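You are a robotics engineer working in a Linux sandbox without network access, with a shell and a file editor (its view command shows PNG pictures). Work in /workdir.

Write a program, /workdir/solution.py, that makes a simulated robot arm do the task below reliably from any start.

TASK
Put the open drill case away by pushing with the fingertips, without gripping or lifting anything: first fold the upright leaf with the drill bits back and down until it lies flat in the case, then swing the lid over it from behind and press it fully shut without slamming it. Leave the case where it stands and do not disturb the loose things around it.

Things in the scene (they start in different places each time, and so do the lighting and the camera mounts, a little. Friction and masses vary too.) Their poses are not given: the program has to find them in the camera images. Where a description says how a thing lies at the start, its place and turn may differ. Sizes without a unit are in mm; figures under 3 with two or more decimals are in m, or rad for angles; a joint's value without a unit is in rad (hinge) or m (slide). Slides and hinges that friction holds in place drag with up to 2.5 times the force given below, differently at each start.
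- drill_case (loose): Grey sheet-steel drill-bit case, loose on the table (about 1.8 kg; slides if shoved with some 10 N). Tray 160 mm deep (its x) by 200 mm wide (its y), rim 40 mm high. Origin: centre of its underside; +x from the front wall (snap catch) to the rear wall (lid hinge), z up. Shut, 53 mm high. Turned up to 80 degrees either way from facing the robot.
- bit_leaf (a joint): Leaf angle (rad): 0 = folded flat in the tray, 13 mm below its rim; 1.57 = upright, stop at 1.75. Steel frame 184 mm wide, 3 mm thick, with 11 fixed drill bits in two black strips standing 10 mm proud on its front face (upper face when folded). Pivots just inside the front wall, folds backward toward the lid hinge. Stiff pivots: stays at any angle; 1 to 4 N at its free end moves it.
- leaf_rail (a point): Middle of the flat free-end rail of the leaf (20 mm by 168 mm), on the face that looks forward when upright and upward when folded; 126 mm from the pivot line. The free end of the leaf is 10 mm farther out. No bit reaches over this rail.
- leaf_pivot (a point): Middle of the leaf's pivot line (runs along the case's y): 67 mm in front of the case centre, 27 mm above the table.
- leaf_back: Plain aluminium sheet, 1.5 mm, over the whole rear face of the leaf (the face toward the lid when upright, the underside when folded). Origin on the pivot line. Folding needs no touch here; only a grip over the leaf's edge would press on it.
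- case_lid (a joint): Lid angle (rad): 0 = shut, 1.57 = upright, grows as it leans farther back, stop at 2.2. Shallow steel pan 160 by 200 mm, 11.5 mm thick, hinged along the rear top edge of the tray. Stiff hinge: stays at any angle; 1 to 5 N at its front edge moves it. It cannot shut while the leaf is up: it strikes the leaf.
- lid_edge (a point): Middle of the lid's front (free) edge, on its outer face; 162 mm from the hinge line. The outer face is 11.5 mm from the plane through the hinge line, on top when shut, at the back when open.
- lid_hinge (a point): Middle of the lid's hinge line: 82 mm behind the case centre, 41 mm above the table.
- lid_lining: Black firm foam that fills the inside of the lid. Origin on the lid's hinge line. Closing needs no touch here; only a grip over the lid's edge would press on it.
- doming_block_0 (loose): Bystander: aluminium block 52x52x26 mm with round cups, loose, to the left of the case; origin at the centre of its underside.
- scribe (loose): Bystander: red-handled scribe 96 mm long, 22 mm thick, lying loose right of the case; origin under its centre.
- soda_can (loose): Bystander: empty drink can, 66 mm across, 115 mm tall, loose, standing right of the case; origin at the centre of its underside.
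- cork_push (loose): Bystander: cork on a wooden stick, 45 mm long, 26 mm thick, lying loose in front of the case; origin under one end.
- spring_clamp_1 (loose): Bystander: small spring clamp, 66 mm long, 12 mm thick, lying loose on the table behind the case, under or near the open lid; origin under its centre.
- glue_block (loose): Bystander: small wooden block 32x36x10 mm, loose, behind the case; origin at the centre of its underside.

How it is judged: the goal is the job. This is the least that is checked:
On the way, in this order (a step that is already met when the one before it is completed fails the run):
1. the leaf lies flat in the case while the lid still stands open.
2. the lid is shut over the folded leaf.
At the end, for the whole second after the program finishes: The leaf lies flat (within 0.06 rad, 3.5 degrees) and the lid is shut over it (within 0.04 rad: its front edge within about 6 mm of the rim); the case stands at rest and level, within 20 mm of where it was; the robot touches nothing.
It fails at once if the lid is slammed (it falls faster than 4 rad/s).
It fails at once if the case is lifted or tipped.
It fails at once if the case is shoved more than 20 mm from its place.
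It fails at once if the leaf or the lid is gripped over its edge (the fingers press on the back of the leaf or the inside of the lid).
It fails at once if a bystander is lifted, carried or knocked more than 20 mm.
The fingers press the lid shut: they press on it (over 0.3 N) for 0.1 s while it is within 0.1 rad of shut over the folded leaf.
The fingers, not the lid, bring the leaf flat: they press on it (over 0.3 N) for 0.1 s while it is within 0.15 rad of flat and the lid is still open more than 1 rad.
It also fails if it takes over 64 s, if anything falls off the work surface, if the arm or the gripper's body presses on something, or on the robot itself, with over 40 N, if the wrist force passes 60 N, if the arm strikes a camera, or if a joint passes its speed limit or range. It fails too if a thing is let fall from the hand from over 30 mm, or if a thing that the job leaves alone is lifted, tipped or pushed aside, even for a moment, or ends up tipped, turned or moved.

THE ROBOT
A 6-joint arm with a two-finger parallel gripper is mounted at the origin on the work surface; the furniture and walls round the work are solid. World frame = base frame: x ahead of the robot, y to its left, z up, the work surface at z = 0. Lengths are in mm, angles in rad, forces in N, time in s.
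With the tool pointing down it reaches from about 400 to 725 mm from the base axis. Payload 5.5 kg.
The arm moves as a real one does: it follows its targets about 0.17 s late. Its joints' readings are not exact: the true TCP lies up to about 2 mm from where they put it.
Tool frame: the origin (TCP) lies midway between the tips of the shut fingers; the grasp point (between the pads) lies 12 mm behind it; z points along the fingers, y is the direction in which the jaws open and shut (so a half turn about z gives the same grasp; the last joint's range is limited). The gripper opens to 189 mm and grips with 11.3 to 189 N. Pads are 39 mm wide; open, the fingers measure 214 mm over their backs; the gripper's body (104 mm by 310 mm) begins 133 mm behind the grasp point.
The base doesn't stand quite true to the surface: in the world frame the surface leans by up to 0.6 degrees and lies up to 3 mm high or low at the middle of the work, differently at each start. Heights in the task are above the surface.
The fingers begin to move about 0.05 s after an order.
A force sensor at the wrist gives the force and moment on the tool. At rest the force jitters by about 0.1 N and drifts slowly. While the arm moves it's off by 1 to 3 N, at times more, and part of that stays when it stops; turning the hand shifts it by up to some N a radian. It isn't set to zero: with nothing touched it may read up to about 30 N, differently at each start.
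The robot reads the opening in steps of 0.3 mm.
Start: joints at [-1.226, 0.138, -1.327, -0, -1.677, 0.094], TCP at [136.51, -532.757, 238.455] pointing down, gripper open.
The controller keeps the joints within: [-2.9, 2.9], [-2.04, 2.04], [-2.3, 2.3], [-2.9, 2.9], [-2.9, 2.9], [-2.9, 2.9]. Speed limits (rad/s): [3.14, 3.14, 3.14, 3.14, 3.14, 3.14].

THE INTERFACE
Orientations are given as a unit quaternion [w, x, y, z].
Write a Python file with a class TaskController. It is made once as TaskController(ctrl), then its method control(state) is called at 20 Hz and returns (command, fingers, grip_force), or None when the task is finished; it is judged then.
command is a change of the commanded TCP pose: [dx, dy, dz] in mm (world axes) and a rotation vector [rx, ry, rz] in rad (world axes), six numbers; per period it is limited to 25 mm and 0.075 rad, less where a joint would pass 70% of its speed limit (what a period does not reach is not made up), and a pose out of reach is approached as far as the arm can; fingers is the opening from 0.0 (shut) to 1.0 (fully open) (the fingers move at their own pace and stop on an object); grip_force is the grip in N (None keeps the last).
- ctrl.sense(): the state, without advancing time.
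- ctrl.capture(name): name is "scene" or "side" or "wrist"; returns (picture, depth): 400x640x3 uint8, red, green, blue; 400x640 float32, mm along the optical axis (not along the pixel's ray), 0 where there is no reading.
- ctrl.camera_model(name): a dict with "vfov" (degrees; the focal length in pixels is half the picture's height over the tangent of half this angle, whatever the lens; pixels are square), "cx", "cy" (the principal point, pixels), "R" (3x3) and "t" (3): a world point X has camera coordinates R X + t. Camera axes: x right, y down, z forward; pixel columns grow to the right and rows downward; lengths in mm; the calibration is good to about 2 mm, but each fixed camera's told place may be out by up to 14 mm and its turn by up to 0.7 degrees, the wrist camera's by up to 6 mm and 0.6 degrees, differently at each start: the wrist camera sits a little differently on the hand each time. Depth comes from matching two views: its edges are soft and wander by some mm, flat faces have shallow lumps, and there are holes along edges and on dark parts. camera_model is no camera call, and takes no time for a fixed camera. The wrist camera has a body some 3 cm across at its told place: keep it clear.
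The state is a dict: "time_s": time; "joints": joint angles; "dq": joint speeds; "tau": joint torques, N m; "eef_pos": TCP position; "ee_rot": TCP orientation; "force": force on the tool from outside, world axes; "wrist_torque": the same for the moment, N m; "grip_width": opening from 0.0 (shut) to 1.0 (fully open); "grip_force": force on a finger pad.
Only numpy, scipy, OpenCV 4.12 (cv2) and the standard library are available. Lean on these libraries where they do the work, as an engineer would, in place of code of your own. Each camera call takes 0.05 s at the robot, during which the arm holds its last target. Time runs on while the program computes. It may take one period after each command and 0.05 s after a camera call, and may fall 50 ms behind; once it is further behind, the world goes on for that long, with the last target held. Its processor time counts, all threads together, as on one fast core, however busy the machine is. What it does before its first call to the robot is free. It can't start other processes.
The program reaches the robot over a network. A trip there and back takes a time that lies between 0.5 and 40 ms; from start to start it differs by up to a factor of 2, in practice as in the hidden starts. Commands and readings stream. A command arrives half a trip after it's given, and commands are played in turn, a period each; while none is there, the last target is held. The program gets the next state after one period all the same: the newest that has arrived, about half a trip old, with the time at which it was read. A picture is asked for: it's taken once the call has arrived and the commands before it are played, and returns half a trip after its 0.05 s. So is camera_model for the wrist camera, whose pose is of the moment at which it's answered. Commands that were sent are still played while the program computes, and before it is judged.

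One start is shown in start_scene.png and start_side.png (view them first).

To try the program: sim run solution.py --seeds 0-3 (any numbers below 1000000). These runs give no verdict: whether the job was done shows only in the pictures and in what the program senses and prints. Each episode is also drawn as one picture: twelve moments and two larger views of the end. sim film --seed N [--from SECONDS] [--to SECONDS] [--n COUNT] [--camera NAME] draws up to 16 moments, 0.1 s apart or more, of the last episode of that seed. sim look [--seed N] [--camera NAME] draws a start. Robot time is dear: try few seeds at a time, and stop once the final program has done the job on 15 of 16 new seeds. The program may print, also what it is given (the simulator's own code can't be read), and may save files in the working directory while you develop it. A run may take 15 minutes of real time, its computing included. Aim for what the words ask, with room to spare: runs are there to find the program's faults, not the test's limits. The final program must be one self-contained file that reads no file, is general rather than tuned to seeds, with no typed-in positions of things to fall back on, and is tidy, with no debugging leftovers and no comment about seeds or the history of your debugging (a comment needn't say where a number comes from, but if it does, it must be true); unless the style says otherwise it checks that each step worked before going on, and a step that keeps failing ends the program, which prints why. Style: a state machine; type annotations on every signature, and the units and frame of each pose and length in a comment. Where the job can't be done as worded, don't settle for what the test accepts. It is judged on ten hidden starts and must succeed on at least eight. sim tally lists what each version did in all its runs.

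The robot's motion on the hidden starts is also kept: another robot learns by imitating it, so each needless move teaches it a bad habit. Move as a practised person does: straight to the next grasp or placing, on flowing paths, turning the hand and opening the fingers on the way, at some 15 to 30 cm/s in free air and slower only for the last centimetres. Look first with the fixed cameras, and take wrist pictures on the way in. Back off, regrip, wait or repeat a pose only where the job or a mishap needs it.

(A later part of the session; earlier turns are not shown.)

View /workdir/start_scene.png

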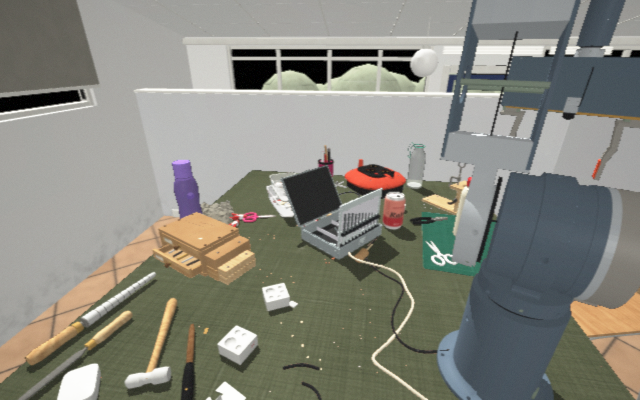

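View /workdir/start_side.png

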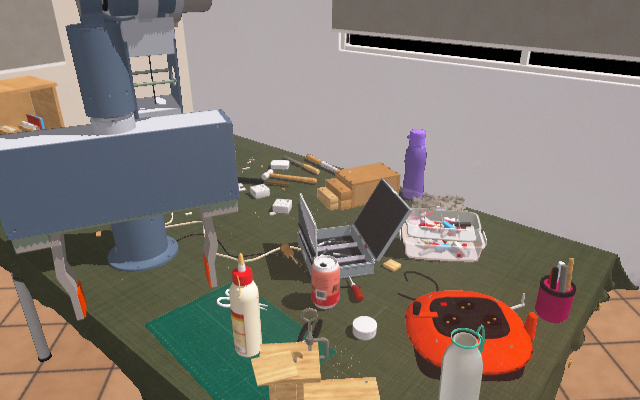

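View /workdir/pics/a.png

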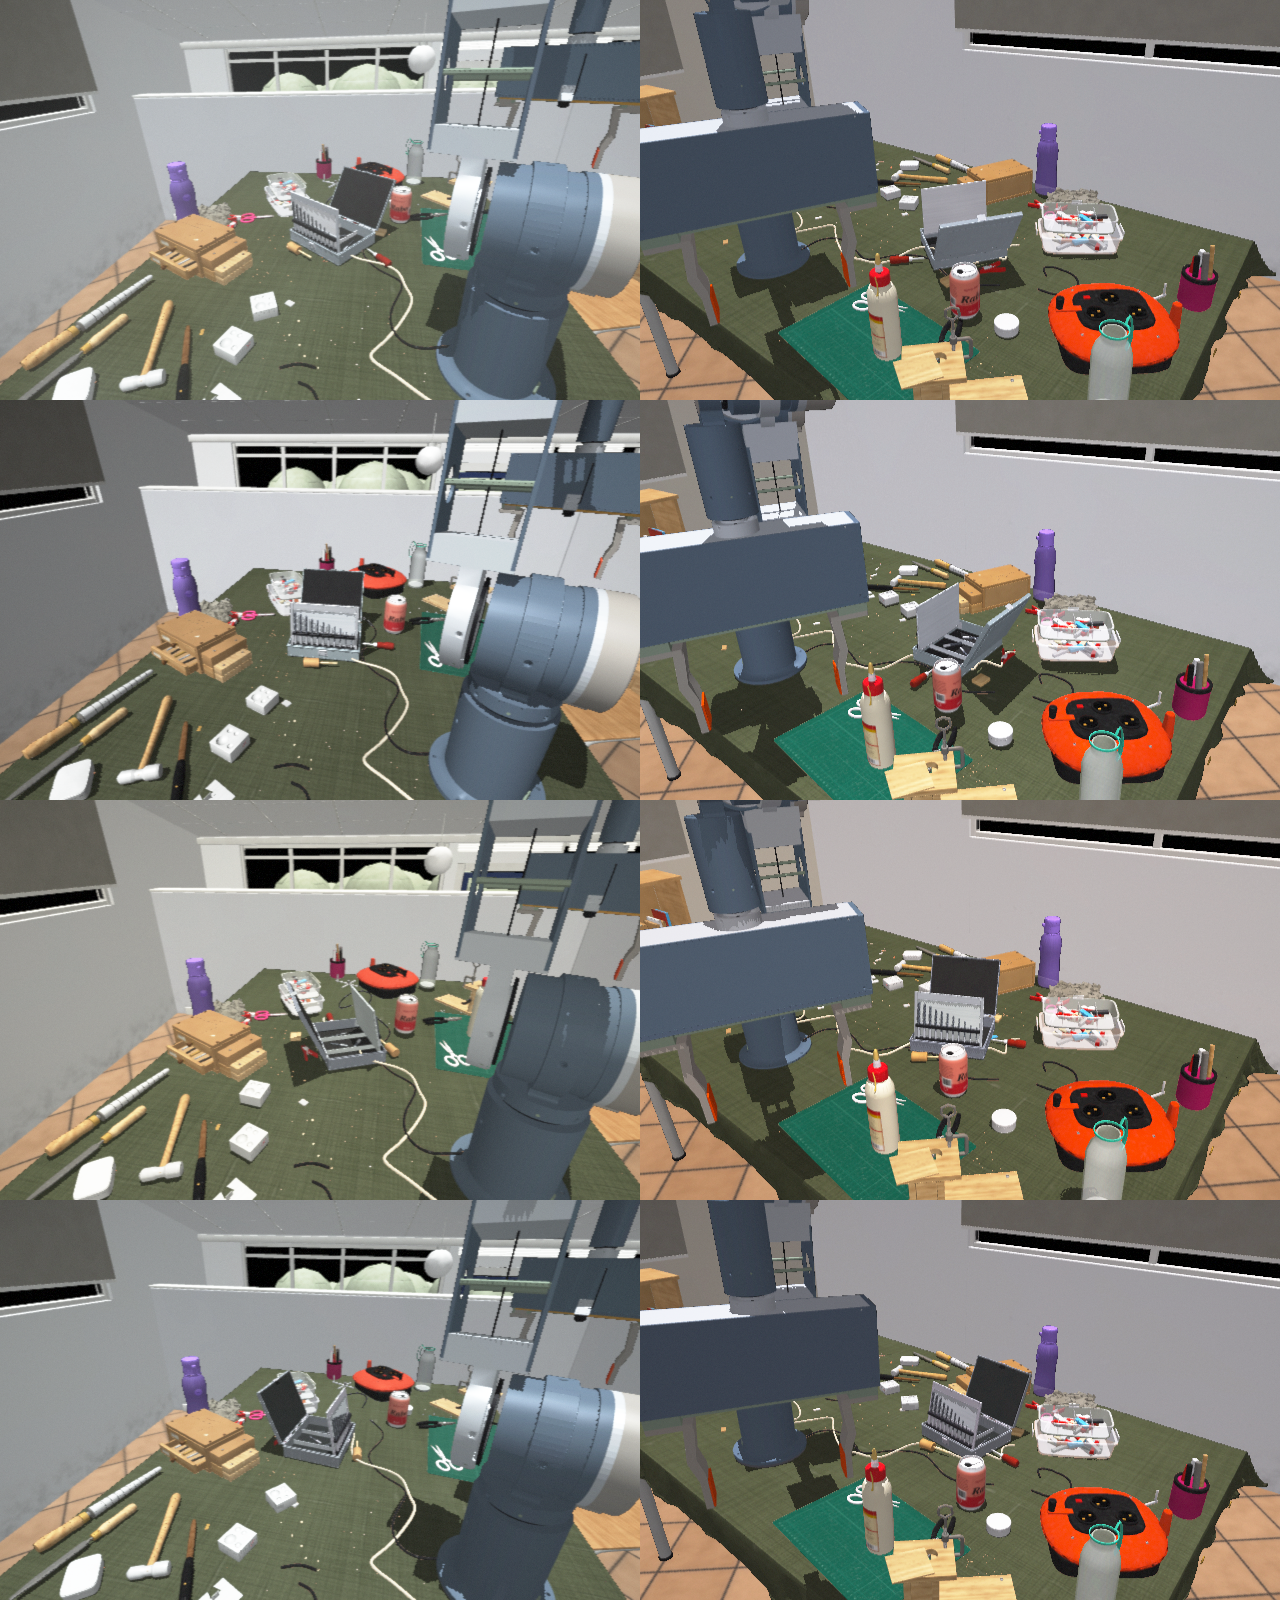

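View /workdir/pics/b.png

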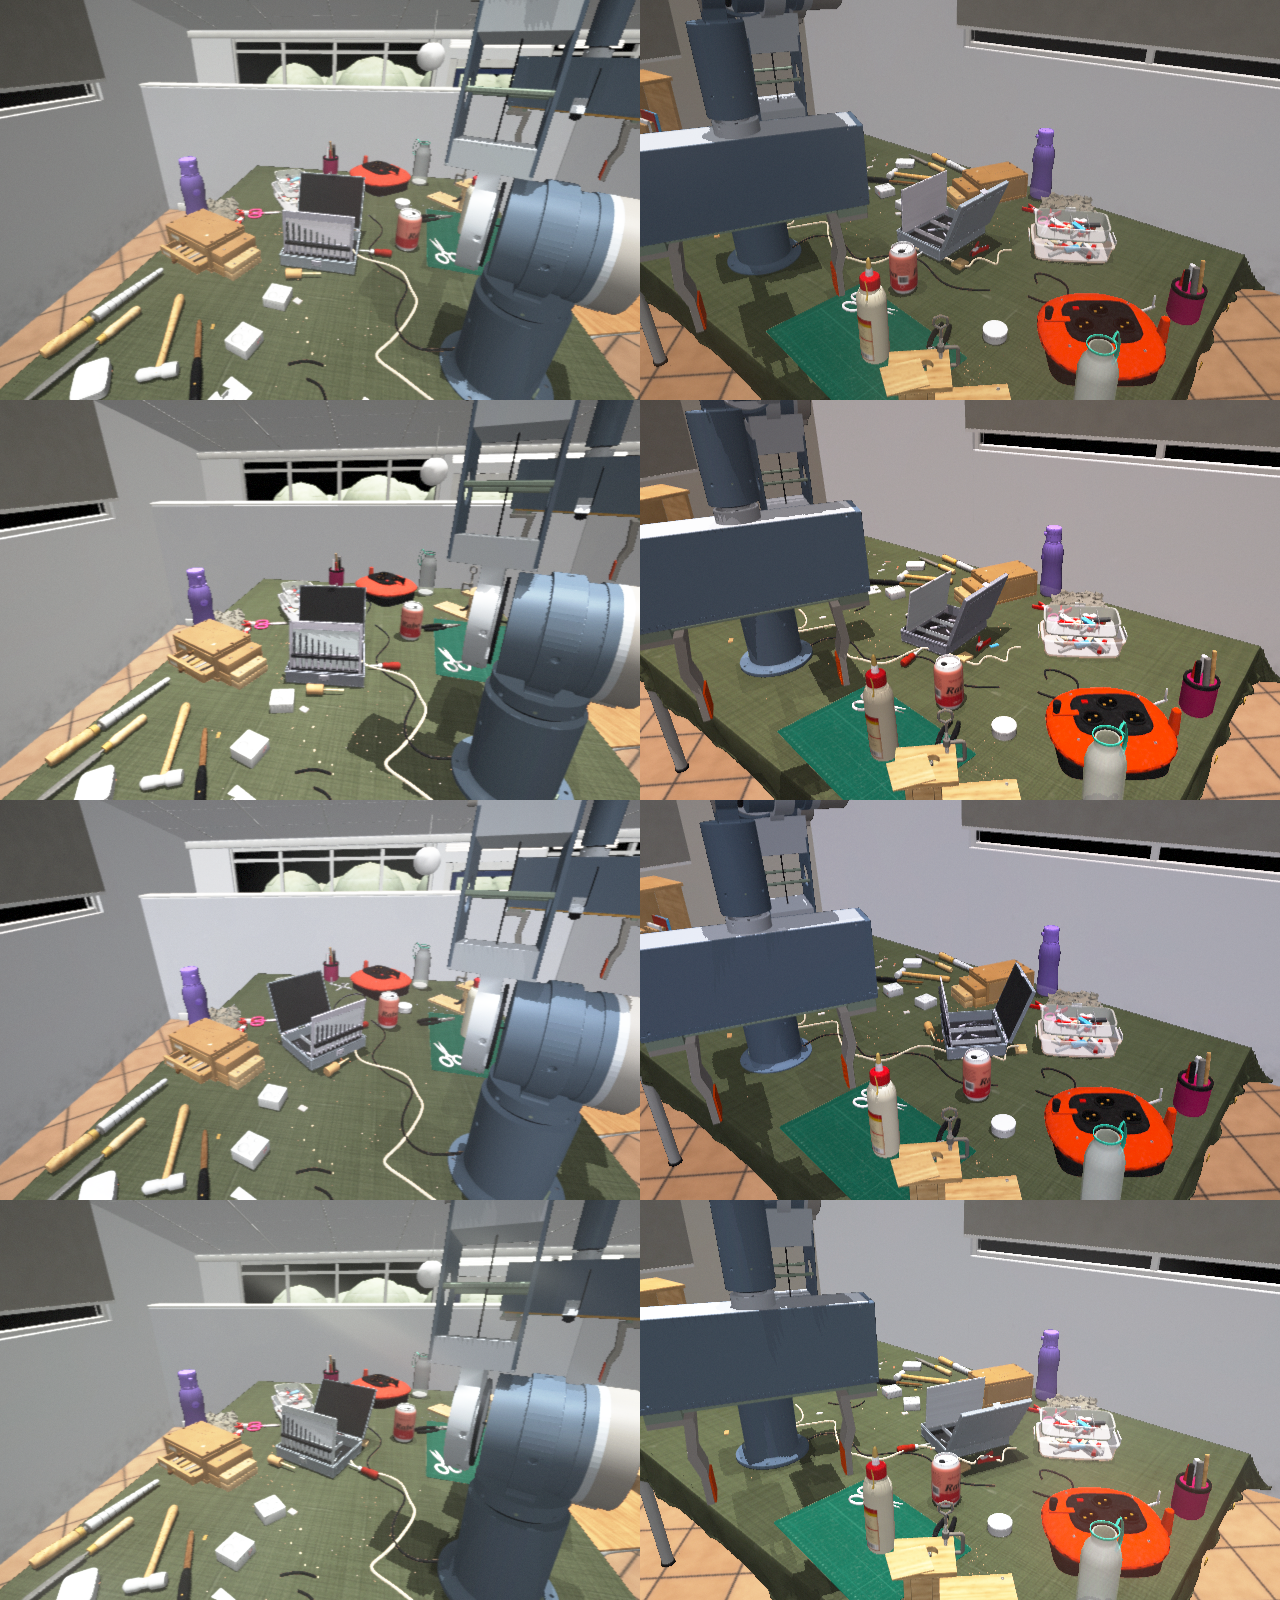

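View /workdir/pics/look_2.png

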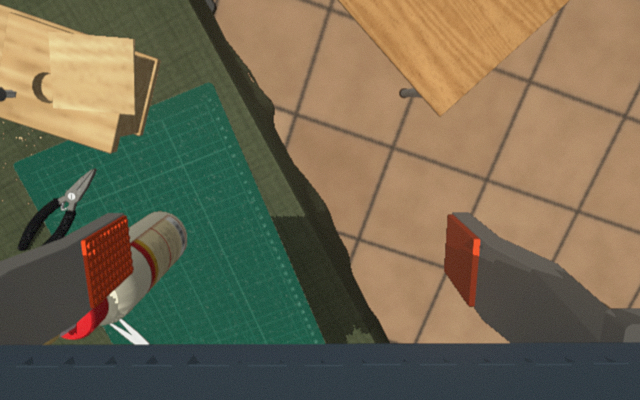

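```bash
cd /workdir; cat > dev/u.py <<'E'
import pickle,cv2,numpy as np
def cloud(img,dep,m):
    f=200/np.tan(np.radians(m['vfov'])/2)
    v,u=np.nonzero(dep>0); z=dep[v,u]
    P=np.c_[(u-m['cx'])*z/f,(v-m['cy'])*z/f,z]
    return (P-m['t'])@m['R'], img[v,u]
def top(P,C,x0,x1,y0,y1,s=1.0,ax=(0,1,2),r=1,bg=(60,0,60)):
    im=np.zeros((int((y1-y0)*s),int((x1-x0)*s),3),np.uint8); im[:]=bg
    o=np.argsort(P[:,ax[2]]);P=P[o];C=C[o]
    u=((P[:,ax[0]]-x0)*s).astype(int);v=((y1-P[:,ax[1]])*s).astype(int)
    k=(u>=0)&(u<im.shape[1]-r)&(v>=0)&(v<im.shape[0]-r)
    for a in range(r):
        for b in range(r): im[v[k]+a,u[k]+b]=C[k][:,::-1]
    return im
def hcol(z,lo=0,hi=250):
    return cv2.applyColorMap(np.clip((z-lo)/(hi-lo)*255,0,255).astype(np.uint8)[:,None],cv2.COLORMAP_TURBO)[:,0,::-1]
E
cat > dev/v2.py <<'E'
from u import *
rows=[]
for k in (0,2):
    d=pickle.load(open(f'data/s{k}.pkl','rb'))
    r=[]
    PC=[cloud(*d[n][0],d[n][1]) for n in ('scene','side')]
    P=np.vstack([p for p,c in PC]);C=np.vstack([c for p,c in PC])
    m=P[:,2]<300
    rows.append(np.hstack([top(P[m],C[m],-100,1200,-900,700,.55,r=2),top(P[m],hcol(P[m,2]),-100,1200,-900,700,.55,r=2)]))
cv2.imwrite('pics/a.png',np.vstack(rows))
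rows=[]
for k in (0,1,2,3):
    d=pickle.load(open(f'data/s{k}.pkl','rb'))
    r=[]
    for n,(u,v) in (('scene',(250,150)),('side',(240,140))):
        im,dep=d[n][0]
        dd=dep[v:v+140,u:u+170]; lo=np.percentile(dd[dd>0],1)
        c=hcol(dd.ravel(),lo,lo+500).reshape(140,170,3)[:,:,::-1].copy(); c[dd==0]=255
        r+= [im[v:v+140,u:u+170,::-1],c]
    rows.append(np.hstack(r))
cv2.imwrite('pics/b.png',cv2.resize(np.vstack(rows),None,fx=2.5,fy=2.5,interpolation=0))
E
PYTHONPATH=dev python3 dev/v2.py
```

View /workdir/pics/a.png

View /workdir/pics/b.png

```text
Traceback (most recent call last):
  File "/workdir/dev/v2.py", line 1, in <module>
    from u import *
  File "/workdir/dev/u.py", line 1, in <module>
    import pickle,cv2,numpy as np
ModuleNotFoundError: No module named 'cv2'
```

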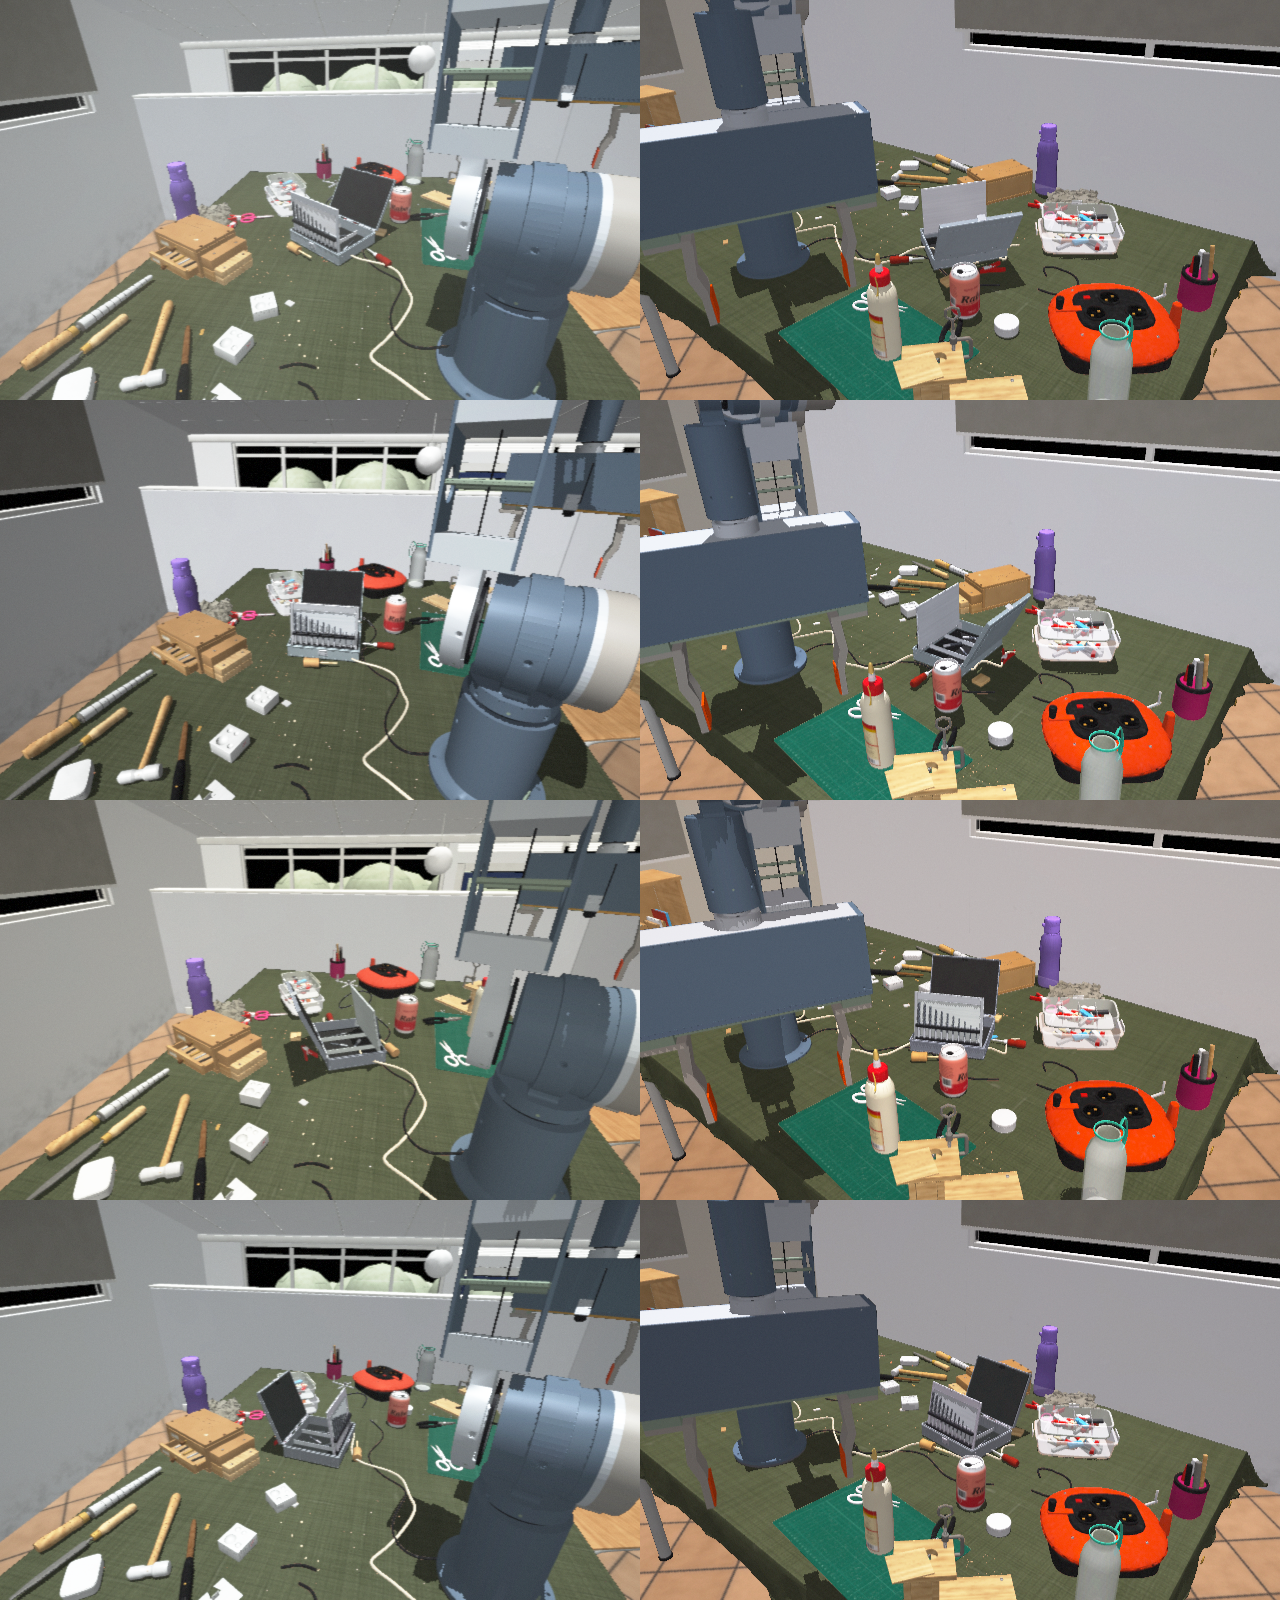

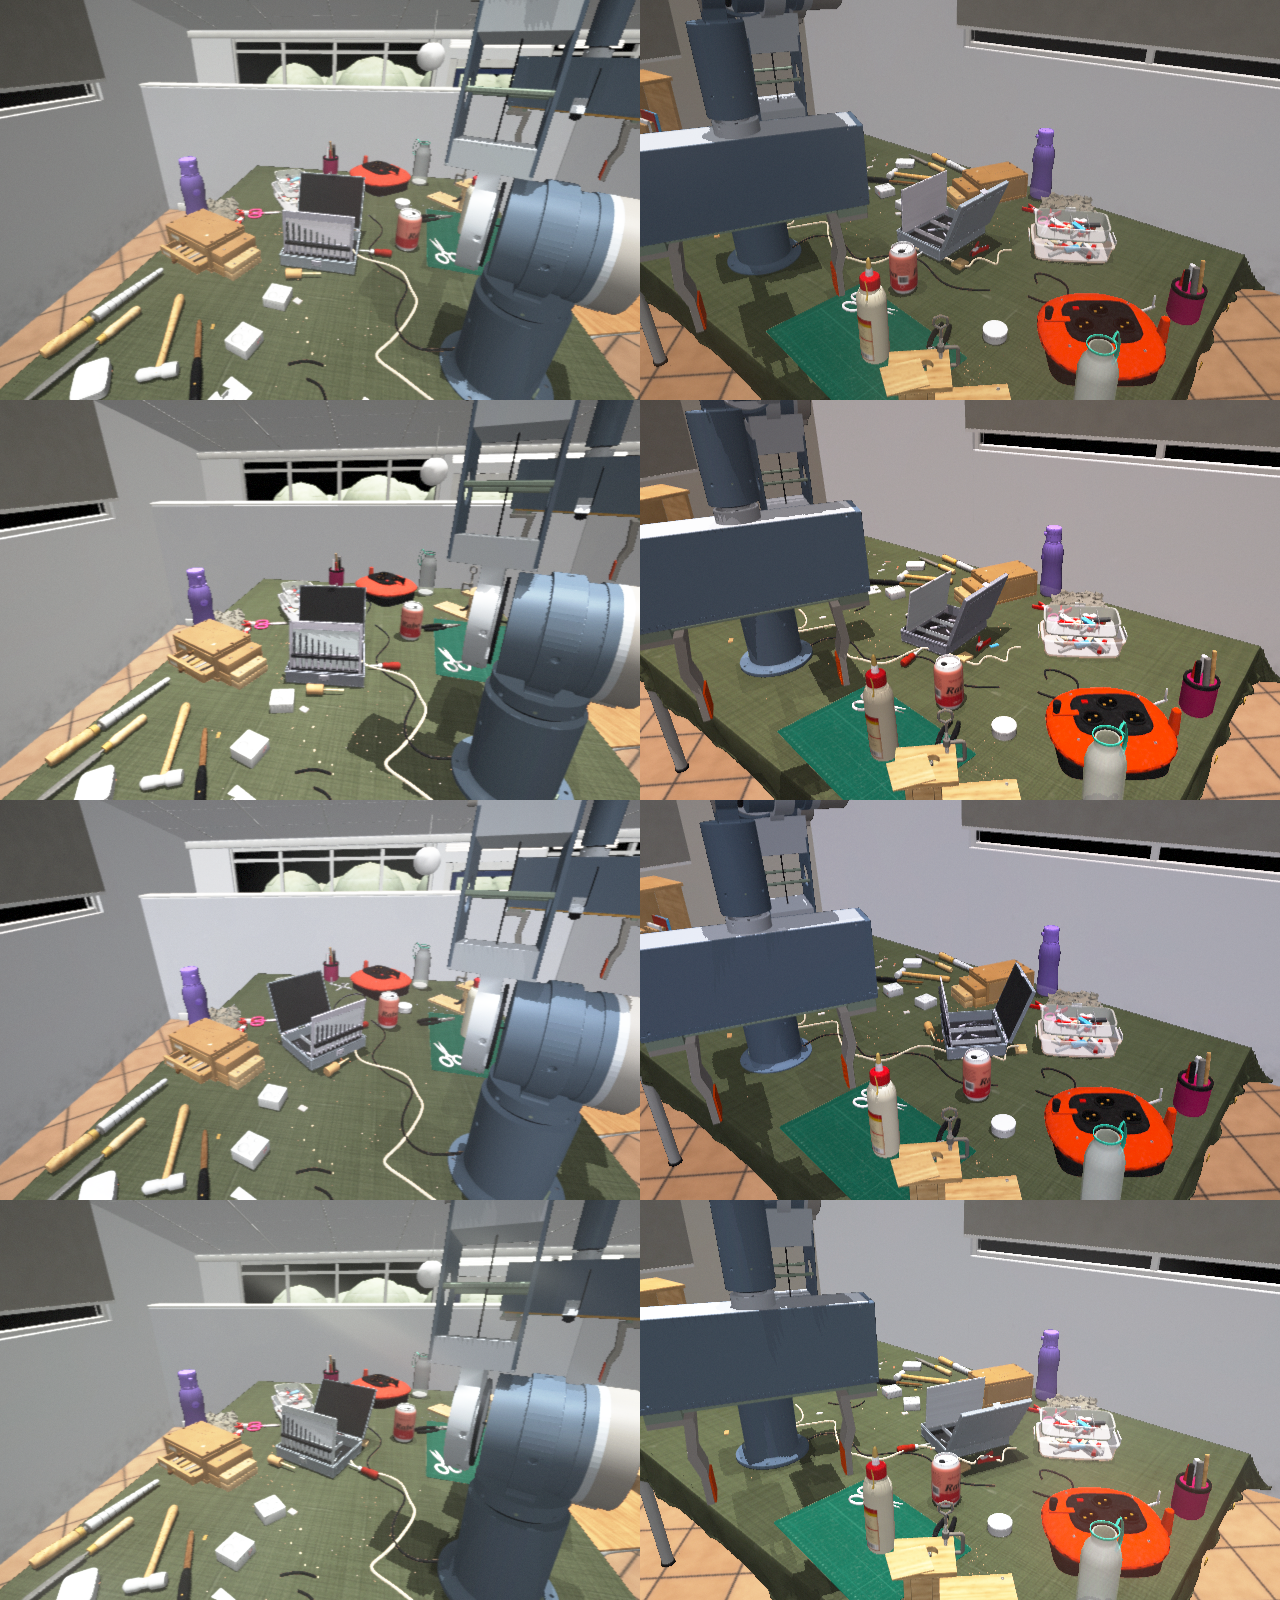

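```bash
cd /workdir; python3 dev/v2.py
```

View /workdir/pics/a.png

View /workdir/pics/b.png

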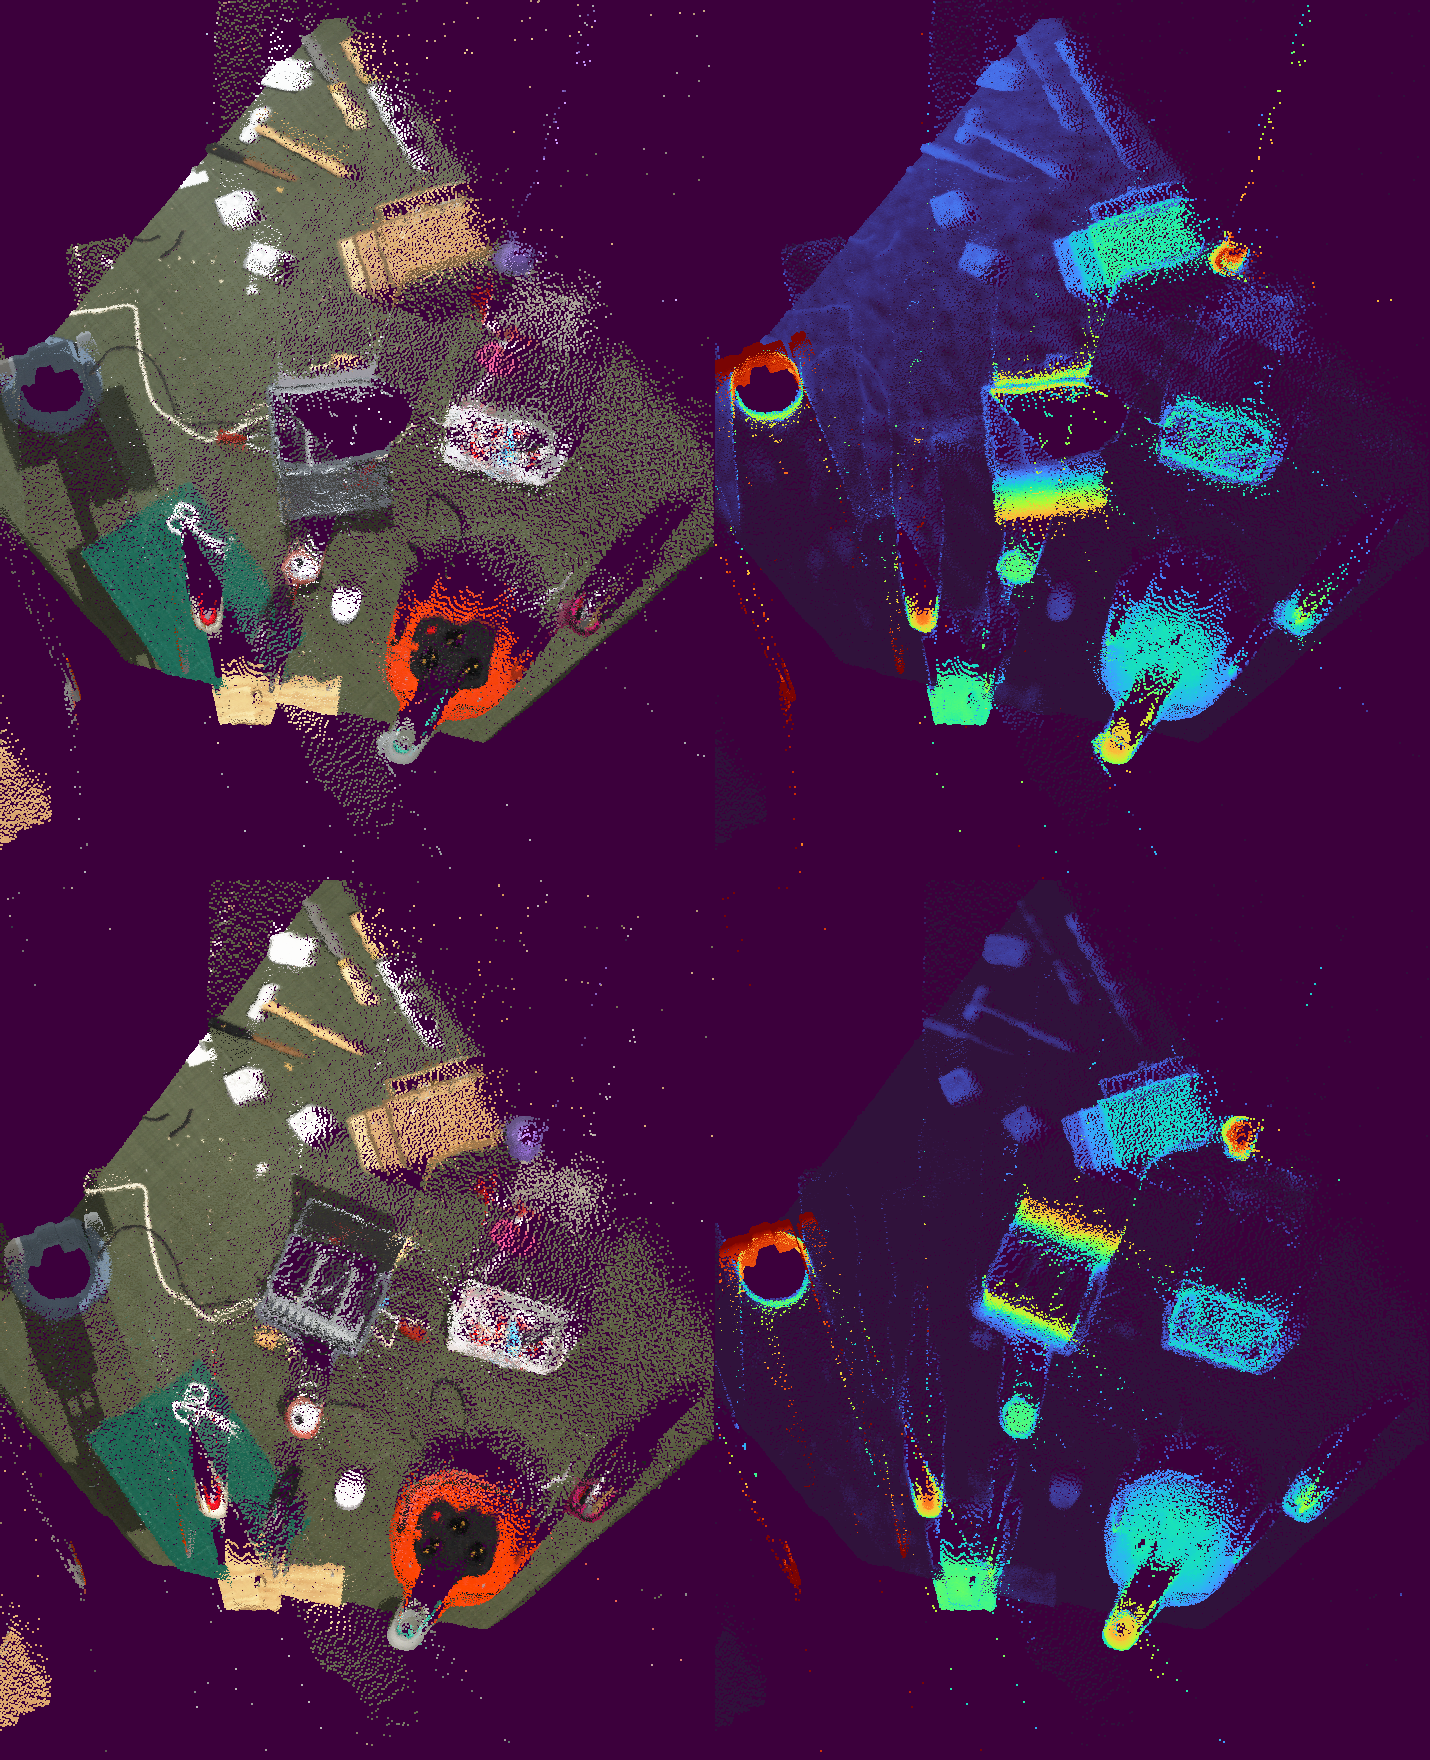

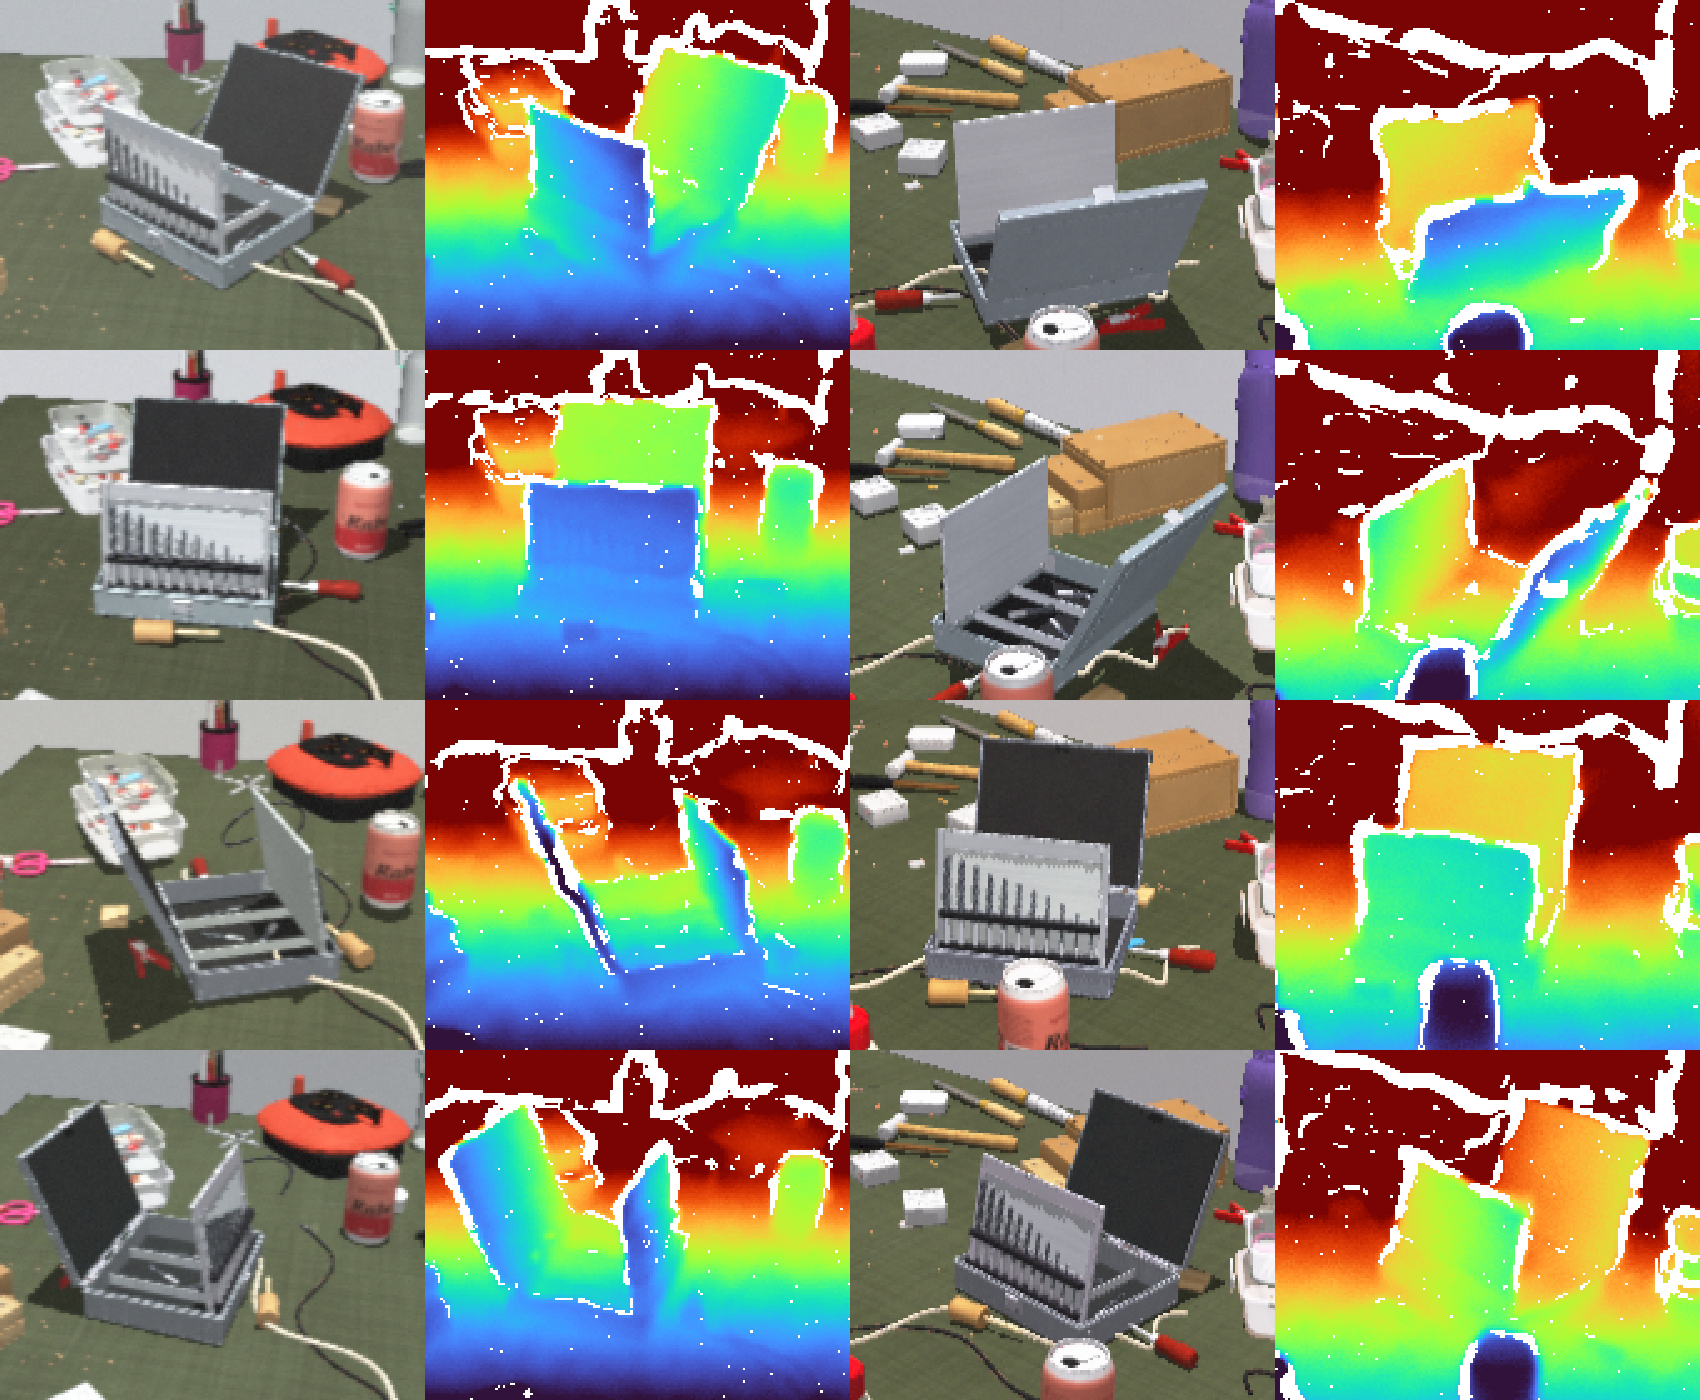

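```bash
cd /workdir; cat > dev/per.py <<'E'
import numpy as np, cv2, time
from scipy.optimize import least_squares
from u import *
def cloud2(img,dep,m,step=1):
    f=200/np.tan(np.radians(m['vfov'])/2)
    k=np.ones((3,3),np.uint8)
    ok=(cv2.erode(dep,k)>0)&(cv2.dilate(dep,k)-cv2.erode(dep,k)<0.03*dep)
    v,u=np.nonzero(ok[::step,::step]); v*=step;u*=step; z=dep[v,u]
    P=np.c_[(u-m['cx'])*z/f,(v-m['cy'])*z/f,z]
    return (P-m['t'])@m['R'], img[v,u]
def level(P):
    r=np.hypot(P[:,0],P[:,1]); Q=P[(r>250)&(r<800)&(P[:,0]>100)&(abs(P[:,2])<40)][::7]
    A=np.c_[Q[:,:2],np.ones(len(Q))]; c=np.array([0,0,np.median(Q[:,2])])
    for tol in (12,6,3,3):
        k=abs(Q[:,2]-A@c)<tol; c=np.linalg.lstsq(A[k],Q[k,2],rcond=None)[0]
    return c
def grey(C):
    C=C.astype(int); return C.max(1)-C.min(1)<12+0.2*C.max(1)
def search(P):
    cell=10; N=100; org=np.array([0,-500])
    def occ(lo,hi):
        Q=P[(P[:,2]>lo)&(P[:,2]<hi)]
        h=np.histogram2d(Q[:,1],Q[:,0],N,[[-500,500],[0,1000]])[0]
        return cv2.dilate((h>=2).astype(np.float32),np.ones((2,2)))
    low,high=occ(60,110),occ(130,170)
    g=(np.arange(41)-20)*cell; X,Y=np.meshgrid(g,g); best=(-1,)
    for yaw in np.radians(np.arange(-110,111,10)):
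        x=X*np.cos(yaw)+Y*np.sin(yaw); y=-X*np.sin(yaw)+Y*np.cos(yaw)
        bar=lambda c,s,w:(np.exp(-.5*((x-c)/s)**2)*(abs(y)<w)).astype(np.float32)
        S=cv2.filter2D(low,-1,bar(-67,12,92)+bar(108,15,100),borderType=0)+cv2.filter2D(high,-1,bar(-67,15,92)+bar(138,20,100),borderType=0)
        i,j=np.unravel_index(S.argmax(),S.shape)
        if S[i,j]>best[0]: best=(S[i,j],j*cell,i*cell-500,yaw)
    return best
def tocase(P,p):
    c,s=np.cos(p[2]),np.sin(p[2]); d=P[:,:2]-p[:2]
    return np.c_[d[:,0]*c+d[:,1]*s,-d[:,0]*s+d[:,1]*c,P[:,2]]
def box(a,b,c,lo,hi):
    q=np.stack([a,b,c],1); d=np.maximum(np.array(lo)-q,q-np.array(hi))
    return np.linalg.norm(np.maximum(d,0),axis=1)+np.minimum(d.max(1),0)
def dist(Q,phi,th):
    x,y,z=Q.T
    a,b=x+67,z-27; leaf=box(a*np.cos(phi)+b*np.sin(phi),y,-a*np.sin(phi)+b*np.cos(phi),(0,-92,-3),(136,92,1.5))
    a,b=82-x,z-41; lid=box(a*np.cos(th)+b*np.sin(th),y,-a*np.sin(th)+b*np.cos(th),(0,-100,0),(162,100,11.5))
    tray=box(x,y,z,(-80,-100,-50),(80,100,40))
    D=np.stack([leaf,lid,tray],1); return D[np.arange(len(D)),abs(D).argmin(1)]
if __name__=='__main__':
  rows=[]
  for k in range(8):
    d=pickle.load(open(f'data/s{k}.pkl','rb')); t=time.process_time(); Ps=[];Cs=[]
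    for n in ('scene','side'):
        P,C=cloud2(*d[n][0],d[n][1]); c=level(P); P[:,2]-=P[:,:2]@c[:2]+c[2]; g=grey(C); Ps.append(P[g]);Cs.append(C[g])
    b=search(np.vstack(Ps)); print(k,np.round(b,2),time.process_time()-t); r=[]
    for P,C in zip(Ps,Cs):
        p=np.array([*b[1:],1.57,2.05]); Q=tocase(P,p); m=(abs(Q[:,1])<130)&(Q[:,0]>-130)&(Q[:,0]<220)&(Q[:,2]>10)&(Q[:,2]<220)
        R=P[m][::3]
        for fs in (10,3): p=least_squares(lambda p:dist(tocase(R,p),p[3],p[4]),p,loss='cauchy',f_scale=fs,x_scale=[1,1,.01,.01,.01]).x
        print('   ',np.round(p,3),m.sum()); Q=tocase(P[m],p)
        r.append(top(Q,hcol(Q[:,1],-120,120),-120,220,0,220,1.3,(0,2,1)));r.append(top(Q,hcol(Q[:,2]),-120,220,-110,110,1.3))
    rows.append(np.hstack(r))
  cv2.imwrite('pics/a.png',np.vstack(rows[:6]))
E
python3 dev/per.py
```

View /workdir/pics/a.png

```text
0 [228.95 490.   -70.    -1.4 ] 0.42062049299999993
    [491.785 -70.855  -1.453   1.604   2.039] 4721
    [497.426 -57.951  -1.451   1.622   2.116] 4514
1 [236.07 510.   -40.    -0.87] 0.362309411
    [500.212 -38.531  -0.797   1.556   2.071] 4784
    [514.169 -36.544  -0.827   1.584   2.029] 3126
2 [200.47 490.   -50.     1.22] 0.38216945800000035
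    [493.143 -42.726   1.179   1.504   1.962] 1418
    [476.296 -59.89    1.176   1.265   2.   ] 5445
3 [208.62 540.   -10.     0.7 ] 0.36314182000000006
    [519.932 -22.226   0.619   1.281   1.954] 3458
    [537.715 -18.815   0.63    1.354   1.993] 5051
4 [237.57 480.    20.    -0.87] 0.35299638399999944
    [477.791  20.425  -0.855   1.554   1.975] 5559
    [481.831   7.362  -0.851   1.658   1.98 ] 3777
5 [201.5  470.    30.    -0.87] 0.36123986499999994
    [463.203  34.714  -0.76    1.362   1.878] 5754
    [456.56   36.383  -0.778   1.404   1.954] 3256
6 [208.87 540.   -10.     0.  ] 0.39127797799999975
    [ 5.44844e+02 -1.31130e+01 -3.20000e-02  1.66600e+00  1.96200e+00] 4688
    [ 5.43285e+02 -1.97950e+01 -3.20000e-02  1.74400e+00  1.93100e+00] 2814
7 [239.19 510.   -30.    -1.22] 0.38312021499999993
    [516.073 -14.678  -1.257   1.441   2.131] 4803
    [511.275 -13.37   -1.251   1.447   2.18 ] 3897
```

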